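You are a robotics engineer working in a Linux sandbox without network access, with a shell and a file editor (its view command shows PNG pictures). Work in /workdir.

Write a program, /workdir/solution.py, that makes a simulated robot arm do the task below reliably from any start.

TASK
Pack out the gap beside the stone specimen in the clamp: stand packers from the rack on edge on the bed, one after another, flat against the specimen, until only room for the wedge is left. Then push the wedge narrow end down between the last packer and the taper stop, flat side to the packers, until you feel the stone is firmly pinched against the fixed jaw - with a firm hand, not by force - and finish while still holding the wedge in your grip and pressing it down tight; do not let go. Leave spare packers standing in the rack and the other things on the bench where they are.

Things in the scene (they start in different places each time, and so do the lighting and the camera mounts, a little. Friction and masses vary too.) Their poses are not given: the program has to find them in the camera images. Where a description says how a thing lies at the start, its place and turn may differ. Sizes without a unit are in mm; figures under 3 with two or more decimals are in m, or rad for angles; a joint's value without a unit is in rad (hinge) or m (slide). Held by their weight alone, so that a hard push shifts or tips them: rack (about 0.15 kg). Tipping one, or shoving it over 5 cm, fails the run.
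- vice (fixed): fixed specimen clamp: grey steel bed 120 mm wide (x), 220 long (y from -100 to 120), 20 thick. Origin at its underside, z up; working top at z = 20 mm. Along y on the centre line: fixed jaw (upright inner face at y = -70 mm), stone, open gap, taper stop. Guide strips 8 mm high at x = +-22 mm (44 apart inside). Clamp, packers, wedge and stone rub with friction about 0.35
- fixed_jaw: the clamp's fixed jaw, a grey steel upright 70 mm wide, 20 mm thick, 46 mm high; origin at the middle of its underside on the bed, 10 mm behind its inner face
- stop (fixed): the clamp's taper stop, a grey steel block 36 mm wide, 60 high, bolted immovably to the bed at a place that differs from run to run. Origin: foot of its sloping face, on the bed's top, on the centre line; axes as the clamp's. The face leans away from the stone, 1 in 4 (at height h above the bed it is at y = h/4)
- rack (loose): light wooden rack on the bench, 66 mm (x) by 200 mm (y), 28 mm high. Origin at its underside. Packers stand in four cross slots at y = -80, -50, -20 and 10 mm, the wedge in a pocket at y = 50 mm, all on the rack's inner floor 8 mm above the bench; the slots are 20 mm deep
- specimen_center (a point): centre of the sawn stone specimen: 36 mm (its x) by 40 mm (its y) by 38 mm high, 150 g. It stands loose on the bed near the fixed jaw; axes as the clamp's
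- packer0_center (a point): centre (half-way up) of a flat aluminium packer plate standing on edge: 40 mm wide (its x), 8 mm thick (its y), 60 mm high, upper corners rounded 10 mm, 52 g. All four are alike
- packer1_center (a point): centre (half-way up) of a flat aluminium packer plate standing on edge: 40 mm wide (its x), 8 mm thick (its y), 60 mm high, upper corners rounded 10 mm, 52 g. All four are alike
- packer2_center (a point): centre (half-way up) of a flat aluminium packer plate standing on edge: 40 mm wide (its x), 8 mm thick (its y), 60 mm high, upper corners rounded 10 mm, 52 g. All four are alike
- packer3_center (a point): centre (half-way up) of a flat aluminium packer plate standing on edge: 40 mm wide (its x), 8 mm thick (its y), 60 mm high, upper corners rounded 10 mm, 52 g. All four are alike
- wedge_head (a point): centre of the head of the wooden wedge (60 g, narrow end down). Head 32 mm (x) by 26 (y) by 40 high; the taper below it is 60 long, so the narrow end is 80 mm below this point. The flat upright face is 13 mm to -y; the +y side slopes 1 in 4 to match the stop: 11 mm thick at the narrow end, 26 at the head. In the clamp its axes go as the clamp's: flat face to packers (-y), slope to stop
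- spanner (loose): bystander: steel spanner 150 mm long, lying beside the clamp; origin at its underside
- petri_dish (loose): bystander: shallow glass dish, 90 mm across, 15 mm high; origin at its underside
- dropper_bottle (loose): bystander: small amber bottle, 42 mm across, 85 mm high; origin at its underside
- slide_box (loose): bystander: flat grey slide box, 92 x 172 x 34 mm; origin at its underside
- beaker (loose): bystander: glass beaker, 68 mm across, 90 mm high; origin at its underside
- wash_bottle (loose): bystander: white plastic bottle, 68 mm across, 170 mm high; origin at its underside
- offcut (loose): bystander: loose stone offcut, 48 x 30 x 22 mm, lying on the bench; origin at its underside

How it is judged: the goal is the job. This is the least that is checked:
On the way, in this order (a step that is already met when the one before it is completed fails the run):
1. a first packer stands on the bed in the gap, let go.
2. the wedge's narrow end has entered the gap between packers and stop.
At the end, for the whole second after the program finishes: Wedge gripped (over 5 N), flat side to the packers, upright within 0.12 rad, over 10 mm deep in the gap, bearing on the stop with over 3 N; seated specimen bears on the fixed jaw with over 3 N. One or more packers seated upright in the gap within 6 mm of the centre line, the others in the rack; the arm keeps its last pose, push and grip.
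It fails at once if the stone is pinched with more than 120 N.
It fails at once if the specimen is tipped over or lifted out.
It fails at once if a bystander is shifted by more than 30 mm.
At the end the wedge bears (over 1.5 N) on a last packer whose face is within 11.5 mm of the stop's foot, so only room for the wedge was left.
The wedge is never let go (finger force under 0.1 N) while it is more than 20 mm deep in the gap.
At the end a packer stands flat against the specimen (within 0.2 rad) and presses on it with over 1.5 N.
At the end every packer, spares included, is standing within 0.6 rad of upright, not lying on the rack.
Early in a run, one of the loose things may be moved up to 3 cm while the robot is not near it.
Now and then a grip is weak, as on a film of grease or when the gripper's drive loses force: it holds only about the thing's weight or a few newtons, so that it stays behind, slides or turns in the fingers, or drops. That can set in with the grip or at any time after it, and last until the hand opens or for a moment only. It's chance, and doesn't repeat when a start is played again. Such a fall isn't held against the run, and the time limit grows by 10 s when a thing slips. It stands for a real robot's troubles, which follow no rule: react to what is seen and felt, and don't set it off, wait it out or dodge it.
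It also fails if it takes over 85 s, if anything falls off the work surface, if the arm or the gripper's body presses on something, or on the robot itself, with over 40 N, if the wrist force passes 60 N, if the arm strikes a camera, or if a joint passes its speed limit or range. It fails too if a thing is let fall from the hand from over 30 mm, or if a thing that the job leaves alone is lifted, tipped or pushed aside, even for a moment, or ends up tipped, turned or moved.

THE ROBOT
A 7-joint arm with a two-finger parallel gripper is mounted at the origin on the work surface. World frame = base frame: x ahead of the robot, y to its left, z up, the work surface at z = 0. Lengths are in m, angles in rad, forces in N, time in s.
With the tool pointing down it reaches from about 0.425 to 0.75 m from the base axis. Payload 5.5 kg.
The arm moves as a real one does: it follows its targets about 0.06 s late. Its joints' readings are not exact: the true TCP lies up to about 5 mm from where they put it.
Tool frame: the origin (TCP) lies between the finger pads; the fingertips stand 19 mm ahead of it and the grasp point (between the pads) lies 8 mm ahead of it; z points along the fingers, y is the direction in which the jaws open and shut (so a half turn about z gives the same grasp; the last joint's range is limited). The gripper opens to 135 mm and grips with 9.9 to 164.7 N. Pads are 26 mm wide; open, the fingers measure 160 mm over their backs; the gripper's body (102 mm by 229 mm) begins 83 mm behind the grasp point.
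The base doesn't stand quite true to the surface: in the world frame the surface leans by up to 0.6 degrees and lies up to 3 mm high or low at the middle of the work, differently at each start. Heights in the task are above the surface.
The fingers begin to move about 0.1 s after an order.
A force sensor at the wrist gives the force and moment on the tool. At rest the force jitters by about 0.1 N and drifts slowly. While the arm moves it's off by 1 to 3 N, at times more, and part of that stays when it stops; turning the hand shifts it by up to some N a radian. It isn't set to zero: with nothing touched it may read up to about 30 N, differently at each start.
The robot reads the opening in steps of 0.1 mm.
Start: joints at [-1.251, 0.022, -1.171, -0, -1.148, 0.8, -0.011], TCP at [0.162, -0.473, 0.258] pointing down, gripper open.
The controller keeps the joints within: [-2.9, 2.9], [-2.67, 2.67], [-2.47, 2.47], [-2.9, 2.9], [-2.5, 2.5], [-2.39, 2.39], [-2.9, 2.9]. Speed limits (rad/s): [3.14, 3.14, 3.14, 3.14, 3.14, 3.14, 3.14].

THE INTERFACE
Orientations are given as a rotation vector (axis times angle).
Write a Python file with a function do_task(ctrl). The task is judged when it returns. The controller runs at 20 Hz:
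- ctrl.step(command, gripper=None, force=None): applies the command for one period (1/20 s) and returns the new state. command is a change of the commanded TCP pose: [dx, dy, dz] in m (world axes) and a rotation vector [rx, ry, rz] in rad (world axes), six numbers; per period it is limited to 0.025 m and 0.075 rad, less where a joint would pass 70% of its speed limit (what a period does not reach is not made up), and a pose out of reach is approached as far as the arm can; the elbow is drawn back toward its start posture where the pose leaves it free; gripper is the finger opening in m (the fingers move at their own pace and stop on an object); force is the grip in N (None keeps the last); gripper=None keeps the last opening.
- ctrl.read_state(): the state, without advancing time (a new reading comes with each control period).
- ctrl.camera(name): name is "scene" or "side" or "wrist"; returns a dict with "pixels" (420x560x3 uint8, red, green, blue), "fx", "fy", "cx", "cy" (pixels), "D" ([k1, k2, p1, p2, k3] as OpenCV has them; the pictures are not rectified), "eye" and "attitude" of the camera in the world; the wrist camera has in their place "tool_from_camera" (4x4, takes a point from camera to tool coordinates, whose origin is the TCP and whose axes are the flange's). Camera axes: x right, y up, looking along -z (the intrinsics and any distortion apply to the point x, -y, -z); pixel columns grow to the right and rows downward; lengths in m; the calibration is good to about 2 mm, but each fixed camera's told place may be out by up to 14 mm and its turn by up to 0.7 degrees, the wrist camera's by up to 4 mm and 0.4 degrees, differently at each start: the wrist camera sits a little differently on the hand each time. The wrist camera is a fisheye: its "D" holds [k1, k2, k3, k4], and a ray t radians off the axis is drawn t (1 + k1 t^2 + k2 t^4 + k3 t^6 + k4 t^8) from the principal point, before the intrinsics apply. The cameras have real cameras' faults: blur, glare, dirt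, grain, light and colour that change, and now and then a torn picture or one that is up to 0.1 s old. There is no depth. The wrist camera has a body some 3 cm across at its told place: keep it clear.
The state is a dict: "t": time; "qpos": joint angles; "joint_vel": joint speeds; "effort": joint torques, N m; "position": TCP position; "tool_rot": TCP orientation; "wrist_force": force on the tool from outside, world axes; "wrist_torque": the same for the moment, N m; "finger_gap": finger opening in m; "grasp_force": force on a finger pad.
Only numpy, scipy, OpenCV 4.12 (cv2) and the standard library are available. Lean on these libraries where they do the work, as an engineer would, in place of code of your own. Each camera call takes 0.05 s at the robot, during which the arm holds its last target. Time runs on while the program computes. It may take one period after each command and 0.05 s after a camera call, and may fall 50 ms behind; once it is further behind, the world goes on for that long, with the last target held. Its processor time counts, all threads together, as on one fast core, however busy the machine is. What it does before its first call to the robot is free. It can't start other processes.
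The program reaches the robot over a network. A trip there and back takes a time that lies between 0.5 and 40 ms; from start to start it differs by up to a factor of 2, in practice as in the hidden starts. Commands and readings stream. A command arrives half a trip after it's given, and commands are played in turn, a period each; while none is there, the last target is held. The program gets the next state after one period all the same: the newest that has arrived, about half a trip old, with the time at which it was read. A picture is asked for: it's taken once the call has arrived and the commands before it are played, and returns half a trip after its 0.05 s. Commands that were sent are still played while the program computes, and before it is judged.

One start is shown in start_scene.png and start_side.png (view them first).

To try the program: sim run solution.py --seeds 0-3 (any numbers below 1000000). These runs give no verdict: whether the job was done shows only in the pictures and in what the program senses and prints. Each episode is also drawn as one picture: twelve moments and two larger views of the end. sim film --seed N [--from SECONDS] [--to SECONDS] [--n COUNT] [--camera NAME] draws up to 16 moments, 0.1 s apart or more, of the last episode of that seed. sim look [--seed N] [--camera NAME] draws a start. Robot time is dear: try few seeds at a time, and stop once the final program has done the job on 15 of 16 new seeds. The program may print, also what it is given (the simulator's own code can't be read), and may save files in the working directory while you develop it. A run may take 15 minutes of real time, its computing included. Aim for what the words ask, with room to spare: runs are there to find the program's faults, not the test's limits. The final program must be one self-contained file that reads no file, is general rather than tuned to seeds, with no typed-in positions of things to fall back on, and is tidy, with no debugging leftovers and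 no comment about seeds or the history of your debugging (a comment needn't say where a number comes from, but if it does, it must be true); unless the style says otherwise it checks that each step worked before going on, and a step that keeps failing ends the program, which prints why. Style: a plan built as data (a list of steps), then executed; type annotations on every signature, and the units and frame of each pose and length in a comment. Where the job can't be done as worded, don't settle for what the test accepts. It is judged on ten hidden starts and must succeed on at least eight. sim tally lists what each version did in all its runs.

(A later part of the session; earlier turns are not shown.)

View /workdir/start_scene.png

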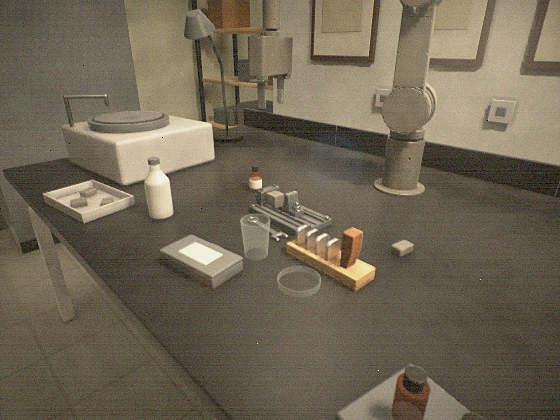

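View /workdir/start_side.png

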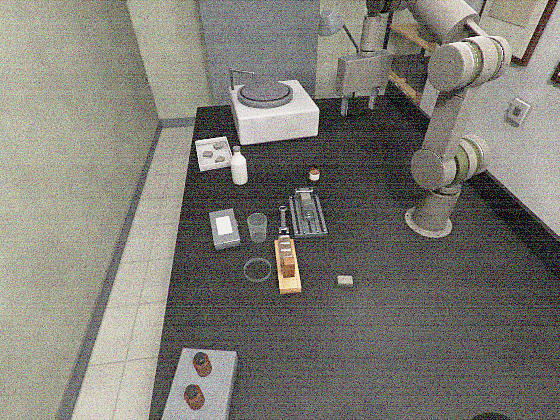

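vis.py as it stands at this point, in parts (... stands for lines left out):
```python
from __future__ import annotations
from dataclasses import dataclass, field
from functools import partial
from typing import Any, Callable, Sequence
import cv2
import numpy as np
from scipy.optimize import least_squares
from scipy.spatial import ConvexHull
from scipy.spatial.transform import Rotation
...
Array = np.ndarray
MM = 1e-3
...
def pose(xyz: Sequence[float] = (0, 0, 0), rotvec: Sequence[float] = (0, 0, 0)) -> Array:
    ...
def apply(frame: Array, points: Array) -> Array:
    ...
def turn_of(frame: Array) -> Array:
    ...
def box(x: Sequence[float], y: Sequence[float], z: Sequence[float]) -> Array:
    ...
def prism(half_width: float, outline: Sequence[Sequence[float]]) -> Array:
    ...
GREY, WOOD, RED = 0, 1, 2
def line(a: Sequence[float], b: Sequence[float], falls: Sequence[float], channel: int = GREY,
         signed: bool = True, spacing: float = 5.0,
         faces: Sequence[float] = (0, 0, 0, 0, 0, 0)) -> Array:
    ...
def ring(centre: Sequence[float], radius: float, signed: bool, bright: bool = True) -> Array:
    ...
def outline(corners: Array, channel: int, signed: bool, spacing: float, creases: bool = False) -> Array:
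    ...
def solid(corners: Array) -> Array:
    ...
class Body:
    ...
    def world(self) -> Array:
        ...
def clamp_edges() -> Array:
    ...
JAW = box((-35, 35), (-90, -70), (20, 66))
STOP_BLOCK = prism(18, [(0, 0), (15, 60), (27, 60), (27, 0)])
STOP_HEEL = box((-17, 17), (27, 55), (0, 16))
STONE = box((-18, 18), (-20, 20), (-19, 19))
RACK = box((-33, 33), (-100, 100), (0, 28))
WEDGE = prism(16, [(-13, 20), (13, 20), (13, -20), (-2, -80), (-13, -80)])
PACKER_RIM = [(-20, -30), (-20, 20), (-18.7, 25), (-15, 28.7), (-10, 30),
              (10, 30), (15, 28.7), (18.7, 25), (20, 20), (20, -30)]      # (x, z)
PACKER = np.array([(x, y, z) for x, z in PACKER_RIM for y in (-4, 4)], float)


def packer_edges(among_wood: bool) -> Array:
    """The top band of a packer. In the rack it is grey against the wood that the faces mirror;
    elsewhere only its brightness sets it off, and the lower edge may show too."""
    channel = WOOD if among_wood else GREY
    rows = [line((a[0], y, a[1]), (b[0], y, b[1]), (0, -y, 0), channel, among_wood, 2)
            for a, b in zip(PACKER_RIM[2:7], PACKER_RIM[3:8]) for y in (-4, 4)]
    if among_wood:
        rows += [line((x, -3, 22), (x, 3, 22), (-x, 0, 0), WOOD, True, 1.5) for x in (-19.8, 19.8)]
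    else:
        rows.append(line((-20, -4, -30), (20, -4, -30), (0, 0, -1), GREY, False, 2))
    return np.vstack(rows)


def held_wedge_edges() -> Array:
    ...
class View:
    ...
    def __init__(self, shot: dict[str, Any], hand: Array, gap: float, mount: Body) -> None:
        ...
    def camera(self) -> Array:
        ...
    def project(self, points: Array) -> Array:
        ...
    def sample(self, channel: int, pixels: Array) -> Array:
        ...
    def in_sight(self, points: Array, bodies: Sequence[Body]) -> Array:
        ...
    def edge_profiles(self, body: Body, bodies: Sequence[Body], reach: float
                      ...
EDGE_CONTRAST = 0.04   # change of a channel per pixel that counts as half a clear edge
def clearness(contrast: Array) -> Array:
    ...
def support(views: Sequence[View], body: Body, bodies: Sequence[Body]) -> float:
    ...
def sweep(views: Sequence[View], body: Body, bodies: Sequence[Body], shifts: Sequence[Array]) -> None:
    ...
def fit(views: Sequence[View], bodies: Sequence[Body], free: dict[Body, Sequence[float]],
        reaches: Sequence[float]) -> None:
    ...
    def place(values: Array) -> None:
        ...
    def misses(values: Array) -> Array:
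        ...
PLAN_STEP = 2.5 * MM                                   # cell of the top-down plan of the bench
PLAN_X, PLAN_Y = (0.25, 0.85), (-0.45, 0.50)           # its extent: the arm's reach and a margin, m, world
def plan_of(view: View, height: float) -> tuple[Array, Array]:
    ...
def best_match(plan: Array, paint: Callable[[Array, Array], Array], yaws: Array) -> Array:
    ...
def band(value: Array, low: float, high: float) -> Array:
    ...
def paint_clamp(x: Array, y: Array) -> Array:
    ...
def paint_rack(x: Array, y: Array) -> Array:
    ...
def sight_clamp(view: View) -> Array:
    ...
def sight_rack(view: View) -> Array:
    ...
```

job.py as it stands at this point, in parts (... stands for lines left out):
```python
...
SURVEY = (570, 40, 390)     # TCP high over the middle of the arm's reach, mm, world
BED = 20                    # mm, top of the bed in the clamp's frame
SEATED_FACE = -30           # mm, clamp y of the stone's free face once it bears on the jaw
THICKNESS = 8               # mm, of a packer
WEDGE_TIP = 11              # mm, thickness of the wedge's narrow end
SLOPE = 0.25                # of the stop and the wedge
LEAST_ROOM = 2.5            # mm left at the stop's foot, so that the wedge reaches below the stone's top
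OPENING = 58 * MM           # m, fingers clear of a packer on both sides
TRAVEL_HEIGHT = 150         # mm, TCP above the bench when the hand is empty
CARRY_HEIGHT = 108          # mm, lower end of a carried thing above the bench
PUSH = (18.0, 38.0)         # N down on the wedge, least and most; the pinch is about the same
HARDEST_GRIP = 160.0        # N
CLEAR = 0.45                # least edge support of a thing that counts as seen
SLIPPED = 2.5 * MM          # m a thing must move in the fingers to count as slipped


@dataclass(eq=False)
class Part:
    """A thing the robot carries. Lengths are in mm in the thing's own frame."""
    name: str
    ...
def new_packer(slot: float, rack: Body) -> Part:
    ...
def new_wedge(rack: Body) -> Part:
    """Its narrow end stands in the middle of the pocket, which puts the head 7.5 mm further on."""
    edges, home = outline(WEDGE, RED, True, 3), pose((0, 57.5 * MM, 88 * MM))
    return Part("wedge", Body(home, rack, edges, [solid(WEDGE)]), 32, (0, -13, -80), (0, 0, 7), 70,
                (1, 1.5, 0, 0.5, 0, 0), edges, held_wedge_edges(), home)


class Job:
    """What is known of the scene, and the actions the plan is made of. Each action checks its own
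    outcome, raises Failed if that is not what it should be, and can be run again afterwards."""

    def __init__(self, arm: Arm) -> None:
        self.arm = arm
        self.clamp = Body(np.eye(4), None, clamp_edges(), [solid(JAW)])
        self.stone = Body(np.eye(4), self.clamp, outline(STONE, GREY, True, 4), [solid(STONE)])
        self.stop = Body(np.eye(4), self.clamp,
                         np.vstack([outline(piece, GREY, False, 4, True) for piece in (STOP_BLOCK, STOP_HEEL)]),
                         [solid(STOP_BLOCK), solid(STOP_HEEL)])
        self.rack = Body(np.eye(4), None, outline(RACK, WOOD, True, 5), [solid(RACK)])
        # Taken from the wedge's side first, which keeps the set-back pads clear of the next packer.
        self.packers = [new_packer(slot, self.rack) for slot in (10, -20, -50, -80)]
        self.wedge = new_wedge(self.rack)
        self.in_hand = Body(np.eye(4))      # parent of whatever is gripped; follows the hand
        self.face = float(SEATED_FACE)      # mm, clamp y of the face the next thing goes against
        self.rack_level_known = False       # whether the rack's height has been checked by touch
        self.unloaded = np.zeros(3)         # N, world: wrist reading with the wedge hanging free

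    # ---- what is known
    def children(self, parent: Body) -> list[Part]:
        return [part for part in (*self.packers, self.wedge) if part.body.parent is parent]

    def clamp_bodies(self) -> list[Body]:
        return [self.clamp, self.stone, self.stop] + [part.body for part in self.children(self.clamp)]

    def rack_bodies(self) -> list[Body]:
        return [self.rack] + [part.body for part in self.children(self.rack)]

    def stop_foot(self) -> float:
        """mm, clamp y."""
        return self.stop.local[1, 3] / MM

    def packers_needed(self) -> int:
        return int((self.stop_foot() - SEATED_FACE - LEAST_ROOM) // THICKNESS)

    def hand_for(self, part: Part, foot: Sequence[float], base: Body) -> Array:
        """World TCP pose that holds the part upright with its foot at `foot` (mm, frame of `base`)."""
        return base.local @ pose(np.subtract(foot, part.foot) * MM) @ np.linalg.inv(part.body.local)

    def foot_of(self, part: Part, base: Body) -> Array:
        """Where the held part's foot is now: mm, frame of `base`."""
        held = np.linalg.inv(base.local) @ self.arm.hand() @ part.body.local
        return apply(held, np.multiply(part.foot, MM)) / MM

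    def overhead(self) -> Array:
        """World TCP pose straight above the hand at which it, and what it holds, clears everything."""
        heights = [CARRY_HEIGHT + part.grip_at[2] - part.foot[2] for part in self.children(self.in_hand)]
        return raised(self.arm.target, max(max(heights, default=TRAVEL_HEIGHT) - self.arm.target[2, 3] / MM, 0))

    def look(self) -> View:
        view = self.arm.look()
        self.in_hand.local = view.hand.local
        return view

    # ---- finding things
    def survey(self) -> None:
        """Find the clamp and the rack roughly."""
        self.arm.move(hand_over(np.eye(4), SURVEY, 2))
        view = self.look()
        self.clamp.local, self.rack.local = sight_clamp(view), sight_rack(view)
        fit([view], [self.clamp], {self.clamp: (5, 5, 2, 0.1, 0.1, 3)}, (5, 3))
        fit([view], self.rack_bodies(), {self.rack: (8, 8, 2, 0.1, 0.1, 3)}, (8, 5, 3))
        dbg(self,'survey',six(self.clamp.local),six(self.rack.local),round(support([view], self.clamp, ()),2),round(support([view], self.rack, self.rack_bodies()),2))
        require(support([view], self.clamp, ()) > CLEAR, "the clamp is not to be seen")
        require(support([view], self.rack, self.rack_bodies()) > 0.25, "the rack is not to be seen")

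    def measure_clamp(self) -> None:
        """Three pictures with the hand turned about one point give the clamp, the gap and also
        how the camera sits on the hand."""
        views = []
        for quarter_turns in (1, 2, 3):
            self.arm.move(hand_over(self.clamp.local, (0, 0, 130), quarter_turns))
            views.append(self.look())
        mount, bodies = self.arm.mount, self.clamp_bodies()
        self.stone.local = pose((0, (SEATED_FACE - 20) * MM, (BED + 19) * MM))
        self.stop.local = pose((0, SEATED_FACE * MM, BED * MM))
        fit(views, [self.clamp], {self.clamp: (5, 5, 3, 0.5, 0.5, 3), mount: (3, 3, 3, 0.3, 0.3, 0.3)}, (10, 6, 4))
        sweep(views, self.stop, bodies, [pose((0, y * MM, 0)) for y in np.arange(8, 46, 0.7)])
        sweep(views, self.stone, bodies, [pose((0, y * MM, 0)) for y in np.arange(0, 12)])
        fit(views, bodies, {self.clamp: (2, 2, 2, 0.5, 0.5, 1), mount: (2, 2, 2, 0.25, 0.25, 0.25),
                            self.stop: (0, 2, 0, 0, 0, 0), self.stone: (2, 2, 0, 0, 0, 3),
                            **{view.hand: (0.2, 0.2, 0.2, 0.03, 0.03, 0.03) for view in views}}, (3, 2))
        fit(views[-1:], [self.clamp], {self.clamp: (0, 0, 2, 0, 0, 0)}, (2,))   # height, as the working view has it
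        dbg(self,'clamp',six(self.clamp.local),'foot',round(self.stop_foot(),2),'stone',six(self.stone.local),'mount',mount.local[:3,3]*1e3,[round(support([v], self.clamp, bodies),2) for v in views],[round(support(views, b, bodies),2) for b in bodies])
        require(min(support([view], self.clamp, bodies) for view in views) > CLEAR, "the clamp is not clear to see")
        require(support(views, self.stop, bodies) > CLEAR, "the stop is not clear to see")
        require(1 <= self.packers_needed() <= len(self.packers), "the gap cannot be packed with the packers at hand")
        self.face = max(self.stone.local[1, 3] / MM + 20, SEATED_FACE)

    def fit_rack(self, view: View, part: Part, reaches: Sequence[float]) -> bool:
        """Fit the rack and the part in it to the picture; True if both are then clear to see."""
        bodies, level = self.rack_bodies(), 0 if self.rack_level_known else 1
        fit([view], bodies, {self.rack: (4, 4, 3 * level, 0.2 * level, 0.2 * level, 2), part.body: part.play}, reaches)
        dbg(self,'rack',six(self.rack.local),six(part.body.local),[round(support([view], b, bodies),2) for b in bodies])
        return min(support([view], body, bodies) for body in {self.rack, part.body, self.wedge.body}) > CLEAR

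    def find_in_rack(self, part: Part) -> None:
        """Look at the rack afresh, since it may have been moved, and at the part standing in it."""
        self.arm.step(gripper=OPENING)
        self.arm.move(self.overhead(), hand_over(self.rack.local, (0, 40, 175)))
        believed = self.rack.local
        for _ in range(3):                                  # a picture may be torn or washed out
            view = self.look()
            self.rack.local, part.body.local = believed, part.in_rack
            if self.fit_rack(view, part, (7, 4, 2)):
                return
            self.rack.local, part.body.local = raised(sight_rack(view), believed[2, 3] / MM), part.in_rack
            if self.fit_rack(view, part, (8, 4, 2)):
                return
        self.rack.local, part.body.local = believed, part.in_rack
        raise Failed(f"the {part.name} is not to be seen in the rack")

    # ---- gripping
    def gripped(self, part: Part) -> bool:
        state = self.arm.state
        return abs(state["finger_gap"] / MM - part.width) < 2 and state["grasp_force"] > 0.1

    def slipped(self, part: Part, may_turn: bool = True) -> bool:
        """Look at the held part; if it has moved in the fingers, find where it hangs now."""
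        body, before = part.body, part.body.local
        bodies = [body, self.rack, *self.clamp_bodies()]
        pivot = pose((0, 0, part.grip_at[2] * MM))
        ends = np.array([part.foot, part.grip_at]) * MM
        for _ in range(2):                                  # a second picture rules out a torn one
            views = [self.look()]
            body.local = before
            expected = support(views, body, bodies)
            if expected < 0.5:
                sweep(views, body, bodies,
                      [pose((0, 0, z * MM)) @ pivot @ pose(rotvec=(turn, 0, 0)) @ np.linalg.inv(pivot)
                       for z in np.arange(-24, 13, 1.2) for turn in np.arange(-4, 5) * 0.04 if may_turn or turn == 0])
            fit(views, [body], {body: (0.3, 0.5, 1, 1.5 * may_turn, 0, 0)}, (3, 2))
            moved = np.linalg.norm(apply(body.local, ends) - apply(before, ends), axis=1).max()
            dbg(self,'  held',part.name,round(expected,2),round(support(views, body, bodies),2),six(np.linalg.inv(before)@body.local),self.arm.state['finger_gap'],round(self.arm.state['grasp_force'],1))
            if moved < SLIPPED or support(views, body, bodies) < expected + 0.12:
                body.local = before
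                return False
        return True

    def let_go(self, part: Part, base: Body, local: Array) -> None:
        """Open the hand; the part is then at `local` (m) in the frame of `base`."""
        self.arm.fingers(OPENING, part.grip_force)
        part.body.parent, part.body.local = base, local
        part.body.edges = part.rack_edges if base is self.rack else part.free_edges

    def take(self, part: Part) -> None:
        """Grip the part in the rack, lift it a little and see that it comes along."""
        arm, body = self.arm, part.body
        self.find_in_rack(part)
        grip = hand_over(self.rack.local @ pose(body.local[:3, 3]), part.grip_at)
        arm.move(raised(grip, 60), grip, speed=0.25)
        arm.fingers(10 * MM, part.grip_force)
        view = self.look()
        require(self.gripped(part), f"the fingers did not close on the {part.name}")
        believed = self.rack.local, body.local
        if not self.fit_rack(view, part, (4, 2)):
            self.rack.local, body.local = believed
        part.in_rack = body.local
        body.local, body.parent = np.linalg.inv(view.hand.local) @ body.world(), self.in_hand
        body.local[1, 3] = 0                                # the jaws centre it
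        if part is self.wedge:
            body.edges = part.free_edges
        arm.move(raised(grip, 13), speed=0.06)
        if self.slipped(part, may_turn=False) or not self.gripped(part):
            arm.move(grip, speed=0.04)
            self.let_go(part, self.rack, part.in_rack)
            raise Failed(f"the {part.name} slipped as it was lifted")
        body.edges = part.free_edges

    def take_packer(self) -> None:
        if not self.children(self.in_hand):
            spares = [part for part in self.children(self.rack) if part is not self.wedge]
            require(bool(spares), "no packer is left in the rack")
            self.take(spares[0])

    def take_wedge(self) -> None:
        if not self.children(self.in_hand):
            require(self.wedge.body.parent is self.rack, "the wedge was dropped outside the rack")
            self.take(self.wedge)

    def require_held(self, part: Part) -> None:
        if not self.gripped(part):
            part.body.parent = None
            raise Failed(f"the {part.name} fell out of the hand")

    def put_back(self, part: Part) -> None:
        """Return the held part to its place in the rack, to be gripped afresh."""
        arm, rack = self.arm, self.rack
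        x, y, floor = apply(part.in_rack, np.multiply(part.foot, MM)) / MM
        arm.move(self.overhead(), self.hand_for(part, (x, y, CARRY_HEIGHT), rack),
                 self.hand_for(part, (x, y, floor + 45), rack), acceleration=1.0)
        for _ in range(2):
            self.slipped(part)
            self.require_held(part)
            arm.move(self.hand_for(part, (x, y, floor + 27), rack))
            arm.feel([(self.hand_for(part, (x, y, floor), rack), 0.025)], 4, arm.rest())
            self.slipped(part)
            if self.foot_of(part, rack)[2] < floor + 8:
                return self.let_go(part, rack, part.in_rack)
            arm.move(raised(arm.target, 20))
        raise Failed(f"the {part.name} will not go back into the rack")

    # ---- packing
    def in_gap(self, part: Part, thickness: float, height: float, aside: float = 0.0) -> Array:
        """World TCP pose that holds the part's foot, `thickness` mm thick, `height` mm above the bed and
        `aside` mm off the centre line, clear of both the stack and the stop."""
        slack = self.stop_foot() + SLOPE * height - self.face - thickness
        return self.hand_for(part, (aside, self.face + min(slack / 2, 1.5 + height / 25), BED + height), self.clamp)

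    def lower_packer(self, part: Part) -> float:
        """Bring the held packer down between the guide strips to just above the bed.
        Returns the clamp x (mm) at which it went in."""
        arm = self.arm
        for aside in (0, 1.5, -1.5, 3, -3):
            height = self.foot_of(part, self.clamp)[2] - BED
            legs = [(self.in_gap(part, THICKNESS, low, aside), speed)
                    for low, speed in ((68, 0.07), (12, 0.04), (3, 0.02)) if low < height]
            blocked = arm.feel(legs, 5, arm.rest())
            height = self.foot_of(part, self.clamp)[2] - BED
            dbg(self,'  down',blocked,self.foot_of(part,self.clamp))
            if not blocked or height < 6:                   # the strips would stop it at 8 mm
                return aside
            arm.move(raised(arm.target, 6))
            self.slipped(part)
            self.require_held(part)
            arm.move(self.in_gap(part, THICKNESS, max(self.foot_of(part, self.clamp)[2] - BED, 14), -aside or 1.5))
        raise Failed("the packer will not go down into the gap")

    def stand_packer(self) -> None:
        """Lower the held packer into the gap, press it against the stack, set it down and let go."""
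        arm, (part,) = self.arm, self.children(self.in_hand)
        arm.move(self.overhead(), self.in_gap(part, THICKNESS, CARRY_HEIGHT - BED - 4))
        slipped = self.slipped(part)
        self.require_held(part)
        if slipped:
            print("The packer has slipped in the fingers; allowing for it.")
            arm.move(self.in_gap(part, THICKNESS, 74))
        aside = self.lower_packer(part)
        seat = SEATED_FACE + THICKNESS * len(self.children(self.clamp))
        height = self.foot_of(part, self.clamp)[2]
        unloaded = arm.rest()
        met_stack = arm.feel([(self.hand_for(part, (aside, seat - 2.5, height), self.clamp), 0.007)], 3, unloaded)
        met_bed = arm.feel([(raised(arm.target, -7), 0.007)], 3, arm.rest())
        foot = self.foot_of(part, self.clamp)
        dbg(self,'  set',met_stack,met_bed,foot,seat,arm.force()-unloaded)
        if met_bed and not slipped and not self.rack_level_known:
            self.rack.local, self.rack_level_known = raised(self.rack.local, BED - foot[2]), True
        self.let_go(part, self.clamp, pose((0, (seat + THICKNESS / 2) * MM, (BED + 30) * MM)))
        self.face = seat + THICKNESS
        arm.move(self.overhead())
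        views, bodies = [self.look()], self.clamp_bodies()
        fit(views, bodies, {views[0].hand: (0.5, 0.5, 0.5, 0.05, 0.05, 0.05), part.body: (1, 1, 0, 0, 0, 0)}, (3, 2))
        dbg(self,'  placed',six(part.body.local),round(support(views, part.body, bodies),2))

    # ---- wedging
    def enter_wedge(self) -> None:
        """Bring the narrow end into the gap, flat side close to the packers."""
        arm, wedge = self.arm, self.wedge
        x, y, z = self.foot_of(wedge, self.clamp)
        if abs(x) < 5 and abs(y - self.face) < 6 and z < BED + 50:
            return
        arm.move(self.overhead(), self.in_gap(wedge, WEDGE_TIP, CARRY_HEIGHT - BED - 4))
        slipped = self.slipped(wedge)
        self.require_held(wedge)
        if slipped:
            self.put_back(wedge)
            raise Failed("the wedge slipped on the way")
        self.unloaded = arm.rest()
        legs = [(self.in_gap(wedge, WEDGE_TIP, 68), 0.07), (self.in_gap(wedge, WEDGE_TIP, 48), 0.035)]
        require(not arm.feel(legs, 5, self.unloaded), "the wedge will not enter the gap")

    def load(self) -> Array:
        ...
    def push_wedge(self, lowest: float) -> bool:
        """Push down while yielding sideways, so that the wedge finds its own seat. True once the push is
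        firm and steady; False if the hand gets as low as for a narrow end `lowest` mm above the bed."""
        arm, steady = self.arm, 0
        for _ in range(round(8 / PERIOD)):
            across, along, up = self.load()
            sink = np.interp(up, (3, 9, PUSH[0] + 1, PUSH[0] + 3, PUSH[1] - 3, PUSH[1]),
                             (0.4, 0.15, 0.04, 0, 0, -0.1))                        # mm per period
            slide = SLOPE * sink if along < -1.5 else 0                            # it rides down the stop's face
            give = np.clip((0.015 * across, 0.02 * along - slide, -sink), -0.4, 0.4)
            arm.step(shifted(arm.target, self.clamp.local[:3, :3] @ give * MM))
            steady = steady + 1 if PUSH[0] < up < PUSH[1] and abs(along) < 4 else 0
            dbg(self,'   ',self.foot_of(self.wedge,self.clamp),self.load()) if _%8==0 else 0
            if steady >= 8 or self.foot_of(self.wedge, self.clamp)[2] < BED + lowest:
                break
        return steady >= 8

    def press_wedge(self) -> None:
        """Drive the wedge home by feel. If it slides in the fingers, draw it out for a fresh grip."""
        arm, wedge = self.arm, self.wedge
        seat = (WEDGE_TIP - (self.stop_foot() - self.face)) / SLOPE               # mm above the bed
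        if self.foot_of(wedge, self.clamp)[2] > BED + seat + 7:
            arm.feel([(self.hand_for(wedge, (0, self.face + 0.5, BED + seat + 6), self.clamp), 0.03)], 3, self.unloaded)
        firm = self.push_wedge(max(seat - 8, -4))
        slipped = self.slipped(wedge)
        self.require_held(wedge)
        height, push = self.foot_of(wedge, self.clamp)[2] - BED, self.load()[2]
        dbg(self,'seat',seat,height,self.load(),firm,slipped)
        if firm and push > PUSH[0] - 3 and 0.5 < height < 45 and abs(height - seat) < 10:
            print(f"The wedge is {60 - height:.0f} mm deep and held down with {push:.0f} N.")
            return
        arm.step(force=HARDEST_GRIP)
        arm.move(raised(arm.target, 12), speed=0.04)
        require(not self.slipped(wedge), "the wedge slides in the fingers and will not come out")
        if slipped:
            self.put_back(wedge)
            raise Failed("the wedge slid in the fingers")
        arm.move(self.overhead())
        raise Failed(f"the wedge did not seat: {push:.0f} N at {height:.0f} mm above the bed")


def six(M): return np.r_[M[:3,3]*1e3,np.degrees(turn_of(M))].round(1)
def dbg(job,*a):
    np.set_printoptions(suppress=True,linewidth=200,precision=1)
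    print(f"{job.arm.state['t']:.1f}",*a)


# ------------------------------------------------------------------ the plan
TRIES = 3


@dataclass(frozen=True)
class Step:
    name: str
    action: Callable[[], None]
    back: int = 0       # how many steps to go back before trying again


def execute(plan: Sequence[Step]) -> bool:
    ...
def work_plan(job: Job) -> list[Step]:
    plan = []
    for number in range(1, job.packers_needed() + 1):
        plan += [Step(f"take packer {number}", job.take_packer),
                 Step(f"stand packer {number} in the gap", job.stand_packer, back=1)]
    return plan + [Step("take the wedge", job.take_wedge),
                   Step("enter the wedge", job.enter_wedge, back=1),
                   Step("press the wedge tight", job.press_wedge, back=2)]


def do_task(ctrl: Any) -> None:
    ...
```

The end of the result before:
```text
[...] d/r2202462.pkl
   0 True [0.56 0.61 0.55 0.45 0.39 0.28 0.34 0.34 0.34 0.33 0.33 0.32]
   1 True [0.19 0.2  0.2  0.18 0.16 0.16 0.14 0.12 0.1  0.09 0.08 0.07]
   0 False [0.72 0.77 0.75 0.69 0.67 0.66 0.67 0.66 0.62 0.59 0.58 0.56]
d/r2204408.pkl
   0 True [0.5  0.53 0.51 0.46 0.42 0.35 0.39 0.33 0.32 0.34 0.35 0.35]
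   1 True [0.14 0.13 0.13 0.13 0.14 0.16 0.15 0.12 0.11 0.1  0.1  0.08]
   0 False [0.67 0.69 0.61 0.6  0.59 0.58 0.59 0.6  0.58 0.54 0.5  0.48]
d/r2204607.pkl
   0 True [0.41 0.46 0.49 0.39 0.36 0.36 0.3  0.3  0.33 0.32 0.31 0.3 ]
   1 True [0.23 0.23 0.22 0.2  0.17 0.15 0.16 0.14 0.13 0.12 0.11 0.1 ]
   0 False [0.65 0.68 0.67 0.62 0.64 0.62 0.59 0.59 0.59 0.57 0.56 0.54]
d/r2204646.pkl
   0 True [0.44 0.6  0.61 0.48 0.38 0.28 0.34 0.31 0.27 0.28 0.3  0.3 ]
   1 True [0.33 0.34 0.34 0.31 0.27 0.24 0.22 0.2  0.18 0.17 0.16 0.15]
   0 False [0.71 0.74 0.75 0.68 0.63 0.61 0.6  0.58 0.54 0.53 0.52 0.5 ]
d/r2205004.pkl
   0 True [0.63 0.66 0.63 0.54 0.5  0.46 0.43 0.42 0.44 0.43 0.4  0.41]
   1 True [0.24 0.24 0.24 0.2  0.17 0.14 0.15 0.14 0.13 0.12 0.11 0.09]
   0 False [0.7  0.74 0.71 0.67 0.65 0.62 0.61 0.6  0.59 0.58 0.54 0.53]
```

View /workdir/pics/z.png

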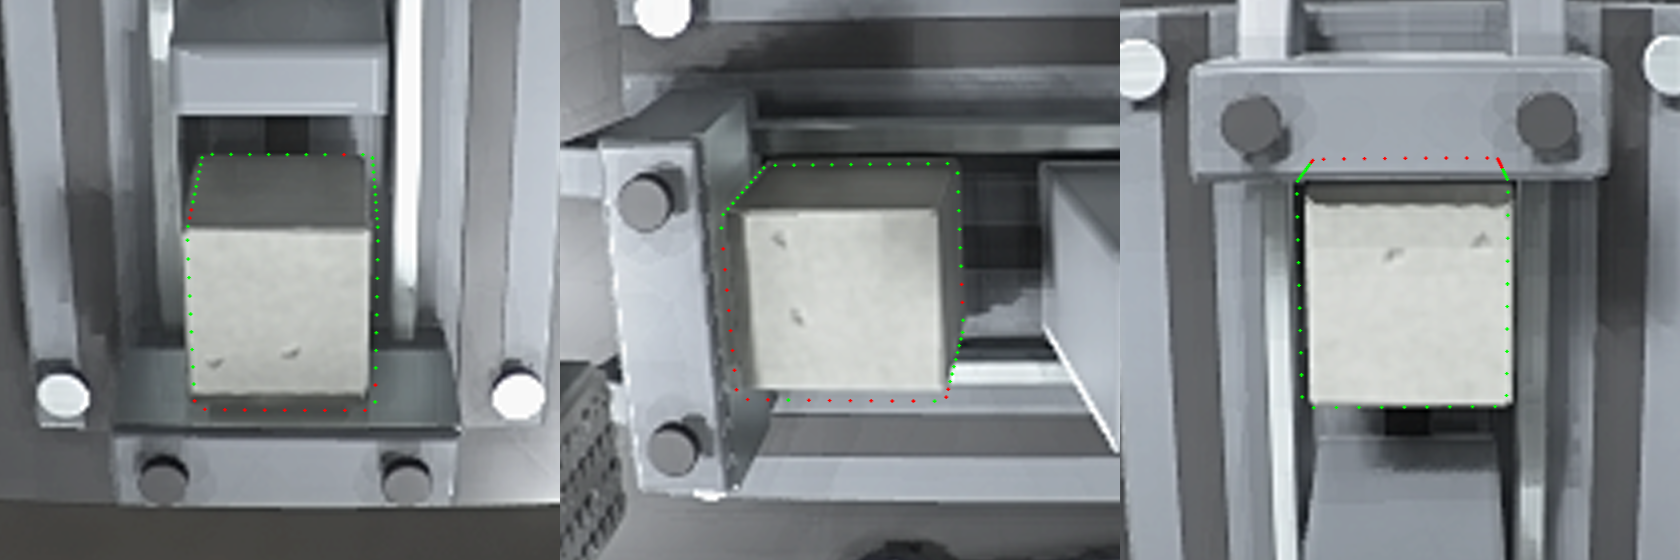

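```bash
cd /workdir; python3 - <<'E'
s=open('vis.py').read()
s=s.replace('''def packer_edges(''','''def stone_edges() -> Array:
    """The stone's top, which is brighter than its sides and the steel around it."""
    return np.vstack([line((-16, s * 19.4, 19), (16, s * 19.4, 19), (0, s, 0), spacing=2) for s in (-1, 1)]
                     + [line((s * 17.4, -18, 19), (s * 17.4, 18, 19), (s, 0, 0)) for s in (-1, 1)])


def packer_edges(''')
open('vis.py','w').write(s)
s=open('job.py').read()
def rep(a,b):
    global s
    assert s.count(a)==1,(a,s.count(a)); s=s.replace(a,b)
def between(a,b,new):
    global s
    i=s.index(a);j=s.index(b,i);s=s[:i]+new+s[j:]
rep("outline(STONE, GREY, True, 4)","stone_edges()")
between("    def slipped(","    def let_go(",'''    def weak(self, part: Part) -> bool:
        """Whether the pads press with much less than the force ordered."""
        return self.arm.state["grasp_force"] < part.grip_force / 2

    def slipped(self, part: Part, may_turn: bool = True) -> bool:
        """Look at the held part; if it has moved in the fingers, find where it hangs now.
        It takes two pictures to say so, since one may be torn or washed out."""
        body, before = part.body, part.body.local
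        bodies = [body, self.rack, *self.clamp_bodies()]
        pivot = pose((0, 0, part.grip_at[2] * MM))
        ends = np.array([part.foot, part.grip_at]) * MM
        sightings = 0
        for _ in range(3):
            views = [self.look()]
            expected = support(views, body, bodies)
            if expected < 0.5:
                sweep(views, body, bodies,
                      [pose((0, 0, z * MM)) @ pivot @ pose(rotvec=(turn, 0, 0)) @ np.linalg.inv(pivot)
                       for z in np.arange(-24, 13, 1.2) for turn in np.arange(-4, 5) * 0.04 if may_turn or turn == 0])
            fit(views, [body], {body: (0.3, 0.5, 1, 1.5 * may_turn, 0, 0)}, (3, 2))
            moved = np.linalg.norm(apply(body.local, ends) - apply(before, ends), axis=1).max()
            found = support(views, body, bodies)
            dbg(self,'  held',part.name,round(expected,2),round(found,2),six(np.linalg.inv(before)@body.local),self.arm.state['finger_gap'],round(self.arm.state['grasp_force'],1))
            elsewhere = moved > SLIPPED and found > max(expected + 0.12, 0.4)
            sightings += elsewhere
            if sightings == 2:
                return True
            body.local = before
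            if (found > 0.4 and not elsewhere) or not self.gripped(part):
                break
        return False

''')
between("        arm.move(raised(grip, 13)","        body.edges = part.free_edges\n\n    def take_packer",'''        if not self.weak(part):
            arm.move(raised(grip, 13), speed=0.06)
        if self.weak(part) or self.slipped(part, may_turn=False) or self.weak(part):
            if self.gripped(part):
                arm.move(grip, speed=0.04)
            self.let_go(part, self.rack, part.in_rack)
            raise Failed(f"the grip on the {part.name} does not hold")
''')
rep('''            require(self.wedge.body.parent is self.rack, "the wedge was dropped outside the rack")
''','')
between("    def require_held","    def put_back",'''    def require_held(self, part: Part) -> None:
        """A lost packer is given up for a spare; the wedge is looked for in its pocket."""
        if not self.gripped(part):
            self.let_go(part, self.rack if part is self.wedge else Body(np.eye(4)), part.in_rack)
            raise Failed(f"the {part.name} fell out of the hand")

''')
between("    def lower_packer","    # ---- wedging",'''    def lower_packer(self, part: Part) -> None:
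        """Bring the held packer down between the guide strips to just above the bed."""
        arm = self.arm
        for aside in (0, 1.5, -1.5, 3, -3):
            height = self.foot_of(part, self.clamp)[2] - BED
            if aside:
                arm.move(self.in_gap(part, THICKNESS, height, aside))
            legs = [(self.in_gap(part, THICKNESS, low, aside), speed)
                    for low, speed in ((68, 0.07), (12, 0.04), (3, 0.02)) if low < height]
            blocked = arm.feel(legs, 5, arm.rest())
            dbg(self,'  down',blocked,self.foot_of(part,self.clamp))
            if not blocked or not self.gripped(part) or self.foot_of(part, self.clamp)[2] < BED + 6:
                return                                      # the strips would have stopped it at 8 mm
            arm.move(raised(arm.target, 6))
            self.slipped(part)
        raise Failed("the packer will not go down into the gap")

    def seat_packer(self, part: Part, seat: float) -> bool:
        """Press the held packer's face to clamp y = `seat` (mm), which also brings the stone up to the jaw,
        then slide it down under a light side load. True if the bed was felt."""
        arm, axes = self.arm, self.clamp.local[:3, :3]
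        unloaded = arm.rest()
        reach = (self.foot_of(part, self.clamp)[1] - seat + 2.5) * MM
        met=arm.feel([(shifted(arm.target, -axes[:, 1] * reach), 0.007)], 3, unloaded)
        while self.foot_of(part, self.clamp)[2] > BED - 4:
            _, along, up = (arm.force() - unloaded) @ axes
            dbg(self,'  set',met,self.foot_of(part, self.clamp),seat,(arm.force() - unloaded) @ axes) if up > 3 + 0.5 * abs(along) else 0
            if up > 3 + 0.5 * abs(along):                   # more than friction on the stack explains
                return True
            arm.step(shifted(arm.target, axes @ (0, 0.03 * max(along - 2, 0), -0.35) * MM))
        return False

    def stand_packer(self) -> None:
        """Carry the held packer over, stand it against the stack and let go."""
        arm, (part,) = self.arm, self.children(self.in_hand)
        seat = SEATED_FACE + THICKNESS * len(self.children(self.clamp))
        arm.move(self.overhead(), self.in_gap(part, THICKNESS, CARRY_HEIGHT - BED - 4))
        slipped = self.slipped(part)
        self.require_held(part)
        if slipped:
            print("The packer has slipped in the fingers; allowing for it.")
            arm.move(self.in_gap(part, THICKNESS, 74))
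        self.lower_packer(part)
        if self.gripped(part) and self.seat_packer(part, seat) and not slipped and not self.rack_level_known:
            error = self.foot_of(part, self.clamp)[2] - BED
            self.rack.local, self.rack_level_known = raised(self.rack.local, -np.clip(error, -2, 4)), True
        self.let_go(part, self.clamp, pose((0, (seat + THICKNESS / 2) * MM, (BED + 30) * MM)))
        self.face = seat + THICKNESS
        arm.move(self.overhead())

    def check_packer(self) -> None:
        """See that the last packer stands where it was put."""
        body = self.children(self.clamp)[-1].body
        views, bodies, put = [self.look()], self.clamp_bodies(), body.local
        fit(views, bodies, {views[0].hand: (0.5, 0.5, 0.5, 0.05, 0.05, 0.05), body: (1, 1.5, 0, 0, 0, 0)}, (4, 2))
        seen = support(views, body, bodies) > 0.4
        dbg(self,'  placed',six(body.local),round(support(views, body, bodies),2))
        body.local = put
        require(seen, "the packer is not standing against the stack")

''')
rep("""        if slipped:
            self.put_back(wedge)
            raise Failed("the wedge slipped on the way")""","""        if slipped or self.weak(wedge):
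            self.put_back(wedge)
            raise Failed("the grip on the wedge gave way")""")
rep("""        firm and steady; False if the hand gets as low as for a narrow end `lowest` mm above the bed.\"\"\"""",
"""        firm and steady; False if the grip fades or the narrow end should be below `lowest` mm above the bed.\"\"\"""")
rep("            if steady >= 8 or self.foot_of","            if steady >= 8 or self.weak(self.wedge) or self.foot_of")
rep("""            sink = np.interp(up, (3, 9, PUSH[0] + 1, PUSH[0] + 3, PUSH[1] - 3, PUSH[1]),
                             (0.4, 0.15, 0.04, 0, 0, -0.1))  ""","""            sink = np.interp(up, (3, 8, PUSH[0], PUSH[0] + 2, PUSH[1] - 3, PUSH[1]),
                             (0.4, 0.12, 0.03, 0, 0, -0.1))  """)
between("    def press_wedge","def six(",'''    def press_wedge(self) -> None:
        """Drive the wedge home by feel. If it keeps sliding in the fingers, draw it out for a fresh grip."""
        arm, wedge = self.arm, self.wedge
        seat = (WEDGE_TIP - (self.stop_foot() - self.face)) / SLOPE               # mm above the bed
        if self.foot_of(wedge, self.clamp)[2] > BED + seat + 7 and not self.weak(wedge):
            near = self.hand_for(wedge, (0, self.face + 0.5, BED + seat + 6), self.clamp)
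            arm.feel([(near, 0.03)], 3, self.unloaded)
        slides = 0
        for _ in range(3):
            if self.weak(wedge) or slides == 2:
                break
            height = self.foot_of(wedge, self.clamp)[2] - BED
            headroom = (arm.hand()[2, 3] - self.clamp.local[2, 3]) / MM - FINGERTIPS - (BED + 62)   # over the stop
            firm = self.push_wedge(max(min(seat, height) - 4, height - headroom))
            slid = self.slipped(wedge)
            self.require_held(wedge)
            height, push = self.foot_of(wedge, self.clamp)[2] - BED, self.load()[2]
            dbg(self,'seat',seat,height,self.load(),firm,slid)
            if firm and not self.weak(wedge) and push > PUSH[0] - 3 and height > 0.5 and abs(height - seat) < 10:
                print(f"The wedge is {60 - height:.0f} mm deep and held down with {push:.0f} N.")
                return
            if slid:
                slides += 1
                arm.step(force=HARDEST_GRIP)
        regrip = slides > 0 or self.weak(wedge)
        arm.move(raised(arm.target, 10), speed=0.04)
        before = self.foot_of(wedge, self.clamp)[2]
        self.slipped(wedge)
        require(self.foot_of(wedge, self.clamp)[2] > before - 7, "the wedge slides in the fingers and will not come out")
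        if regrip:
            self.put_back(wedge)
            raise Failed("the grip on the wedge gave way")
        arm.move(self.overhead())
        raise Failed("the wedge does not seat where it should")


''')
rep("HARDEST_GRIP = 160.0        # N\n","HARDEST_GRIP = 160.0        # N\nFINGERTIPS = 19             # mm ahead of the TCP\n")
rep("""job.stand_packer, back=1)]""","""job.stand_packer, back=1),
                 Step(f"check packer {number}", job.check_packer)]""")
rep("TRIES = 3","TRIES = 4")
open('job.py','w').write(s)
E
cat vis.py arm.py job.py rec.py > dev.py; sim run dev.py --seeds 17-22 > log1.txt; grep -v "^    [0-9.]* rack" log1.txt
```

```text
seed 17: ran (45.08 s, 0.84 s of it while the program computed)
  peaks (forces smoothed over 0.04 s; joint_speed as a share of its limit): {'wrist_N': 20.6, 'joint_speed': 0.45}
  printed:
    2.2 survey [ 510.9 -265.7   -0.6    0.    -0.    -5.8] [478.  243.8   0.1   0.    0.   16. ] 0.81 0.35
    8.5 clamp [ 514.4 -264.6   -0.3    0.5    0.    -5.8] foot -9.06 stone [  0.2 -48.4  39.    0.    0.    0.4] mount [  90.5    6.8 -175.5] [0.84, 0.82, 0.78] [0.81, 0.83, 0.64]
    13.0   held packer 0.57 0.6 [ 0.2 -0.3 -1.  -0.   0.  -0. ] 0.039449 40.0
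    15.4   held packer 0.66 0.75 [ 0.1 -0.2 -1.1  0.1  0.  -0. ] 0.039449 40.0
    17.8   down False [  0.  -27.1  23.5]
    18.6   set True [ -1.2 -29.7  21.5] -30 [0.  8.3 7.3]
    20.1   placed [ -0.9 -25.7  50.    0.    0.    0. ] 0.8
    24.7   held packer 0.66 0.66 [-0.  -0.  -0.3  0.  -0.   0. ] 0.039552 40.0
    26.9   held packer 0.74 0.74 [ 0.1  0.1 -0.7 -0.3 -0.   0. ] 0.039758 23.9
    29.4   down False [  0.3 -20.1  23.5]
    33.1   placed [ -0.1 -15.6  50.    0.    0.    0. ] 0.68
    37.5   held wedge 0.74 0.75 [-0.   0.3 -0.1  0.   0.   0. ] 0.031724 70.0
    39.9   held wedge 0.71 0.7 [-0.   0.4 -0.4 -0.2  0.  -0. ] 0.031724 70.0
    41.8     [  0.  -13.5  50.4] [ 0.2  0.7 -0.2]
    42.2     [  0.2 -13.5  48. ] [0.2 2.5 0.7]
    42.6     [  0.6 -13.7  45.4] [-0.7 -0.4  7. ]
    43.0     [  0.9 -13.9  44.9] [-2.3 -0.9 17.2]
    43.4     [  0.8 -13.9  44.9] [-1.6 -1.1 20.4]
    43.7   held wedge 0.74 0.76 [0.  0.  0.3 0.9 0.  0. ] 0.031724 70.0
    43.7 seat 24.224239454931535 24.831867326733942 [-1.1 -1.6 20.1] True False
    The wedge is 35 mm deep and held down with 20 N.
    Done.
    saved /workdir/d/r2207603.pkl
seed 18: ran (47.73 s, 0.94 s of it while the program computed)
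  peaks (forces smoothed over 0.04 s; joint_speed as a share of its limit): {'wrist_N': 19.42, 'joint_speed': 0.45}
  printed:
    2.2 survey [ 556.2 -130.     2.6   -0.    -0.   -17.3] [519.2 285.3  -0.5   0.1  -0.1  13. ] 0.74 0.68
    8.5 clamp [ 554.3 -129.4    2.3   -0.3   -0.3  -17.2] foot -5.45 stone [  0.1 -49.1  39.    0.    0.    0.4] mount [  95.1    5.4 -175.9] [0.77, 0.75, 0.76] [0.76, 0.76, 0.53]
    'take packer 1': the grip on the packer does not hold; trying again.
    16.0   held packer 0.53 0.54 [-0.1  0.2  0.3  0.  -0.   0. ] 0.039552 40.0
    18.2   held packer 0.46 0.62 [-0.   0.1  1.9  1.2 -0.  -0. ] 0.039552 40.0
    20.8   down False [  0.2 -27.8  23.5]
    22.2   set True [  0.2 -30.9  21. ] -30 [-2.2  6.5 10. ]
    23.8   placed [  0.2 -25.5  50.    0.    0.    0. ] 0.75
    28.2   held packer 0.52 0.53 [0.  0.1 0.3 0.  0.  0. ] 0.039552 40.0
    30.2   held packer 0.64 0.64 [0.1 0.3 0.3 0.2 0.  0. ] 0.039552 40.0
    32.7   down False [  0.1 -20.1  23.5]
    34.0   set True [  0.7 -22.1  20.3] -22 [-2.4  7.3 11.7]
    35.6   placed [  0.9 -18.2  50.    0.    0.    0. ] 0.77
    39.8   held wedge 0.72 0.72 [ 0.  -0.3  0.5  0.   0.   0. ] 0.031724 70.0
    42.1   held wedge 0.65 0.64 [-0.  -0.  -0.1 -0.4 -0.   0. ] 0.031724 70.0
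    44.4     [  0.2 -13.   36.1] [-0.2  1.8  0.4]
    44.8     [  0.5 -13.   33.8] [-0.1  2.1  0.4]
    45.2     [  0.3 -13.1  31.6] [-1.7 -5.5 14.5]
    45.6     [  0.5 -13.4  31.1] [-1.7 -1.2 17. ]
    46.0     [  0.5 -13.5  30.9] [-0.6 -0.6 20. ]
    46.4   held wedge 0.74 0.74 [-0.   0.1 -0.2  0.1  0.   0. ] 0.031724 70.0
    46.4 seat 9.813033929522085 10.86409074534209 [-0.3 -0.3 19. ] True False
    The wedge is 49 mm deep and held down with 19 N.
    Done.
    saved /workdir/d/r2207574.pkl
seed 19: ran (58.56 s, 0.81 s of it while the program computed)
  peaks (forces smoothed over 0.04 s; joint_speed as a share of its limit): {'wrist_N': 22.46, 'joint_speed': 0.45}
  printed:
    2.2 survey [ 571.5 -196.7   -1.6    0.    -0.   -18.2] [465.3 212.7   1.7   0.    0.    3.3] 0.73 0.75
    8.4 clamp [ 573.3 -192.6   -1.9    0.4   -0.   -18.1] foot -2.6 stone [  0.1 -49.2  39.    0.    0.   -0.4] mount [  94.3    7.8 -176.3] [0.78, 0.78, 0.78] [0.78, 0.62, 0.59]
    12.9   held packer 0.5 0.51 [-0.1  0.1  0.   0.   0.   0. ] 0.039346 40.0
    15.1   held packer 0.69 0.69 [-0.  -0.   0.3  0.6 -0.   0. ] 0.039346 40.0
    17.6   down False [  0.1 -27.8  23.5]
    18.8   set True [  0.3 -29.7  20. ] -30 [-1.8  5.1  8.9]
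    20.4   placed [ -0.2 -25.   50.    0.    0.    0. ] 0.8
    24.8   held packer 0.48 0.49 [ 0.  -0.1  0.8  0.  -0.   0. ] 0.039552 40.0
    26.9   held packer 0.75 0.75 [ 0.   0.2  0.1  0.5 -0.   0. ] 0.039552 40.0
    29.4   down False [  0.2 -20.6  23.5]
    30.5   set True [ -0.  -22.1  20.3] -22 [-0.8  4.1  8.3]
    32.0   placed [ -0.1 -16.9  50.    0.    0.    0. ] 0.7
    'take packer 3': the grip on the packer does not hold; trying again.
    40.0   held packer 0.52 0.51 [-0.1 -0.  -0.3 -0.   0.   0. ] 0.039552 40.0
    42.0   held packer 0.75 0.76 [-0.  -0.1 -0.3  0.5  0.   0. ] 0.039552 40.0
    44.5   down False [  0.2 -12.6  23.5]
    45.5   set True [  0.2 -13.6  20.6] -14 [0.5 4.3 7.1]
    47.1   placed [ 0.1 -8.8 50.   0.   0.   0. ] 0.67
    51.2   held wedge 0.67 0.67 [ 0.  -0.   0.2 -0.   0.  -0. ] 0.031724 69.9
    53.5   held wedge 0.67 0.69 [ 0.  -0.6  0.4 -0.4 -0.  -0. ] 0.031724 69.9
    55.2     [ 0.6 -4.9 57.7] [0.1 3.3 1.1]
    55.6     [ 0.1 -5.  53.9] [-0.1  4.2  1.2]
    56.0     [ 0.3 -5.  50.8] [-0.2  4.7  1.8]
    56.4     [ 0.5 -5.  49.6] [-2.2  2.1 14.7]
    56.8     [ 0.6 -5.  49.4] [-1.8  1.2 21.6]
    57.2   held wedge 0.66 0.68 [ 0.  -0.6  1.   1.  -0.  -0. ] 0.031724 70.0
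    57.2 seat 30.391499545394964 29.36384398141159 [-3.   0.5 20.6] True False
    The wedge is 31 mm deep and held down with 21 N.
    Done.
    saved /workdir/d/r2207676.pkl
seed 20: ran (31.78 s, 0.8 s of it while the program computed)
  peaks (forces smoothed over 0.04 s; joint_speed as a share of its limit): {'wrist_N': 21.27, 'joint_speed': 0.45}
  printed:
    2.1 survey [ 430.4 -166.9    1.7   -0.    -0.     0.6] [641.4 206.1  -0.9  -0.   -0.1 -14.6] 0.81 0.74
    8.0 clamp [ 428.6 -164.7    1.4   -0.3   -0.2    0.7] foot -15.59 stone [  1.5 -48.7  39.    0.    0.    0.1] mount [  92.4    5.2 -176.4] [0.84, 0.82, 0.78] [0.81, 0.86, 0.64]
    12.7   held packer 0.53 0.53 [ 0.1 -0.  -0.   0.  -0.  -0. ] 0.039449 40.0
    14.9   held packer 0.65 0.66 [ 0.1  0.1 -0.4  0.  -0.  -0. ] 0.039449 40.0
    17.4   down False [  0.1 -27.4  23.4]
    18.9   set True [ -0.7 -29.7  19.8] -30 [-0.5  2.6 10.2]
    20.3   placed [ -0.5 -26.   50.    0.    0.    0. ] 0.82
    24.4   held wedge 0.72 0.72 [ 0.  -0.3  0.3 -0.  -0.   0. ] 0.031724 69.8
    26.7   held wedge 0.7 0.7 [ 0.  -0.4  0.2 -0.7 -0.   0. ] 0.031724 69.8
    28.8     [ -0.2 -21.   44.7] [-0.4  4.3  1.1]
    29.1     [ -0.1 -21.   41.6] [-0.4  5.3  1.6]
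    29.6     [  0.  -21.1  39.2] [-3.  -0.  13.3]
    29.9     [  0.2 -21.2  38.9] [-3.9 -2.4 20.5]
    30.5   held wedge 0.72 0.72 [ 0.  -0.3  0.4  0.7 -0.  -0. ] 0.031724 69.9
    30.5 seat 18.376681049406983 18.832319797857103 [-4.8 -3.2 17.9] True False
    The wedge is 41 mm deep and held down with 18 N.
    Done.
    saved /workdir/d/r2207462.pkl
seed 21: ran (57.62 s, 0.76 s of it while the program computed)
  peaks (forces smoothed over 0.04 s; joint_speed as a share of its limit): {'wrist_N': 26.84, 'joint_speed': 0.45}
  printed:
    2.1 survey [ 588.7 -191.3    1.3   -0.     0.   -16.6] [530.8 109.3   1.6  -0.    0.  -10.2] 0.8 0.78
    8.4 clamp [ 589.4 -192.     1.7   -0.2    0.7  -16.6] foot 2.81 stone [ -1.6 -48.2  39.    0.    0.    0.4] mount [  91.6    6.1 -175.9] [0.82, 0.77, 0.79] [0.8, 0.76, 0.66]
    12.8   held packer 0.61 0.61 [-0.1 -0.   0.1  0.  -0.   0. ] 0.039449 40.0
    14.7   held packer 0.77 0.76 [ 0.   0.4 -0.4  0.  -0.  -0. ] 0.039449 40.0
    17.2   down False [  0.1 -26.8  23.4]
    18.6   set True [  0.  -29.7  19.4] -30 [-0.8  2.1  7.8]
    20.2   placed [  0.  -25.5  50.    0.    0.    0. ] 0.83
    24.2   held packer 0.65 0.65 [-0.  -0.2 -0.4  0.  -0.   0. ] 0.039552 40.0
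    26.0   held packer 0.71 0.73 [ 0.   0.1 -0.9 -0.2 -0.   0. ] 0.039552 40.0
    28.5   down False [  0.1 -20.6  23.4]
    29.6   set True [  0.1 -21.7  20.2] -22 [0.3 4.6 8. ]
    31.1   placed [ -0.  -18.1  50.    0.    0.    0. ] 0.74
    'take packer 3': the grip on the packer does not hold; trying again.
    38.6   held packer 0.64 0.65 [ 0.  -0.4 -0.5  0.  -0.  -0. ] 0.039449 40.0
    40.4   held packer 0.68 0.74 [-0.  -0.3 -0.8  0.  -0.  -0. ] 0.039449 40.0
    42.8   down False [  0.1 -12.6  23.4]
    46.3   placed [-0.3 -9.4 50.   0.   0.   0. ] 0.77
    50.2   held wedge 0.84 0.83 [-0.   0.2 -0.2 -0.  -0.   0. ] 0.031724 70.0
    52.1   held wedge 0.76 0.76 [-0.   0.3 -0.3 -0.3 -0.   0. ] 0.031724 70.0
    54.5     [ 0.8 -5.  37. ] [ 0.2 -0.1  0. ]
    54.9     [ 0.3 -5.  32.9] [-0.  -0.  -0.1]
    55.3     [ 0.3 -5.7 29.3] [-1.  -0.2  7. ]
    55.7     [ 0.4 -5.7 29.1] [-1.9 -0.1 18.6]
    56.3   held wedge 0.81 0.82 [-0.   0.3 -0.2 -0.3 -0.   0. ] 0.031724 70.0
    56.3 seat 8.769851750703978 8.940629649805484 [-5.2 -0.7 26.7] True False
    The wedge is 51 mm deep and held down with 27 N.
    Done.
    saved /workdir/d/r2207895.pkl
seed 22: ran (55.41 s, 0.78 s of it while the program computed)
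  peaks (forces smoothed over 0.04 s; joint_speed as a share of its limit): {'wrist_N': 21.77, 'joint_speed': 0.45}
  printed:
    2.1 survey [ 472.1 -184.2   -1.6    0.     0.     6.1] [564.8 199.5  -3.    0.   -0.   -5.9] 0.82 0.7
    8.0 clamp [ 470.6 -184.2   -2.5   -0.2    0.5    6.1] foot 2.99 stone [  1.4 -49.5  39.    0.    0.    0.4] mount [  95.6    5.3 -176.7] [0.85, 0.79, 0.81] [0.82, 0.65, 0.62]
    12.2   held packer 0.57 0.58 [ 0.1  0.1  0.  -0.  -0.   0. ] 0.039552 40.0
    14.4   held packer 0.76 0.76 [ 0.3  0.1  0.  -0.  -0.   0. ] 0.039552 40.0
    16.8   down False [  0.  -28.1  23.5]
    18.2   set True [ -1.2 -29.9  20. ] -30 [-3.6  3.2 15.6]
    19.8   placed [ -0.8 -25.6  50.    0.    0.    0. ] 0.86
    24.1   held packer 0.59 0.59 [ 0.1 -0.1 -0.2  0.  -0.   0. ] 0.039552 40.0
    26.2   held packer 0.66 0.66 [ 0.2  0.1 -0.2  0.1 -0.  -0. ] 0.039552 40.0
    28.7   down False [  0.  -20.7  23.5]
    29.9   set True [ -0.7 -21.7  20.1] -22 [-3.4  3.1 15.2]
    31.5   placed [ -0.1 -17.8  50.    0.    0.    0. ] 0.78
    35.9   held packer 0.59 0.59 [ 0.2 -0.1 -0.2  0.  -0.   0. ] 0.039552 40.0
    38.0   held packer 0.68 0.68 [ 0.2 -0.1 -0.1 -0.  -0.   0. ] 0.039552 40.0
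    40.4   down False [ -0.  -12.7  23.5]
    41.6   set True [ -0.2 -13.8  20.3] -14 [-2.   4.  10.4]
    43.2   placed [ 0.  -9.6 50.   0.   0.   0. ] 0.76
    47.4   held wedge 0.81 0.81 [-0.   0.2 -0.  -0.   0.   0. ] 0.031724 69.7
    49.6   held wedge 0.77 0.77 [-0.   0.4 -0.4 -0.4  0.   0. ] 0.031724 69.7
    52.0     [-0.3 -5.4 34.3] [-0.1  2.1  0.2]
    52.4     [ 0.4 -5.3 31.7] [0.4 1.1 0.5]
    52.8     [ 0.9 -5.6 29.6] [-1.8 -2.6 10.3]
    53.2     [ 1.  -5.8 29.2] [-0.1  1.6 13.7]
    53.6     [ 1.  -5.9 29. ] [-1.1  1.1 18.9]
    54.1   held wedge 0.82 0.82 [-0.   0.3 -0.2  0.3  0.   0. ] 0.031724 69.7
    54.1 seat 8.048696370134536 8.973239321709546 [-0.7  0.5 22.8] True False
    The wedge is 51 mm deep and held down with 23 N.
    Done.
    saved /workdir/d/r2207944.pkl
seed 17 drawn, picture: /workdir/pics/film_22_17.png
seed 18 drawn, picture: /workdir/pics/film_22_18.png
seed 19 drawn, picture: /workdir/pics/film_22_19.png
seed 20 drawn, picture: /workdir/pics/film_22_20.png
seed 21 drawn, picture: /workdir/pics/film_22_21.png
seed 22 drawn, picture: /workdir/pics/film_22_22.png
6 run
```

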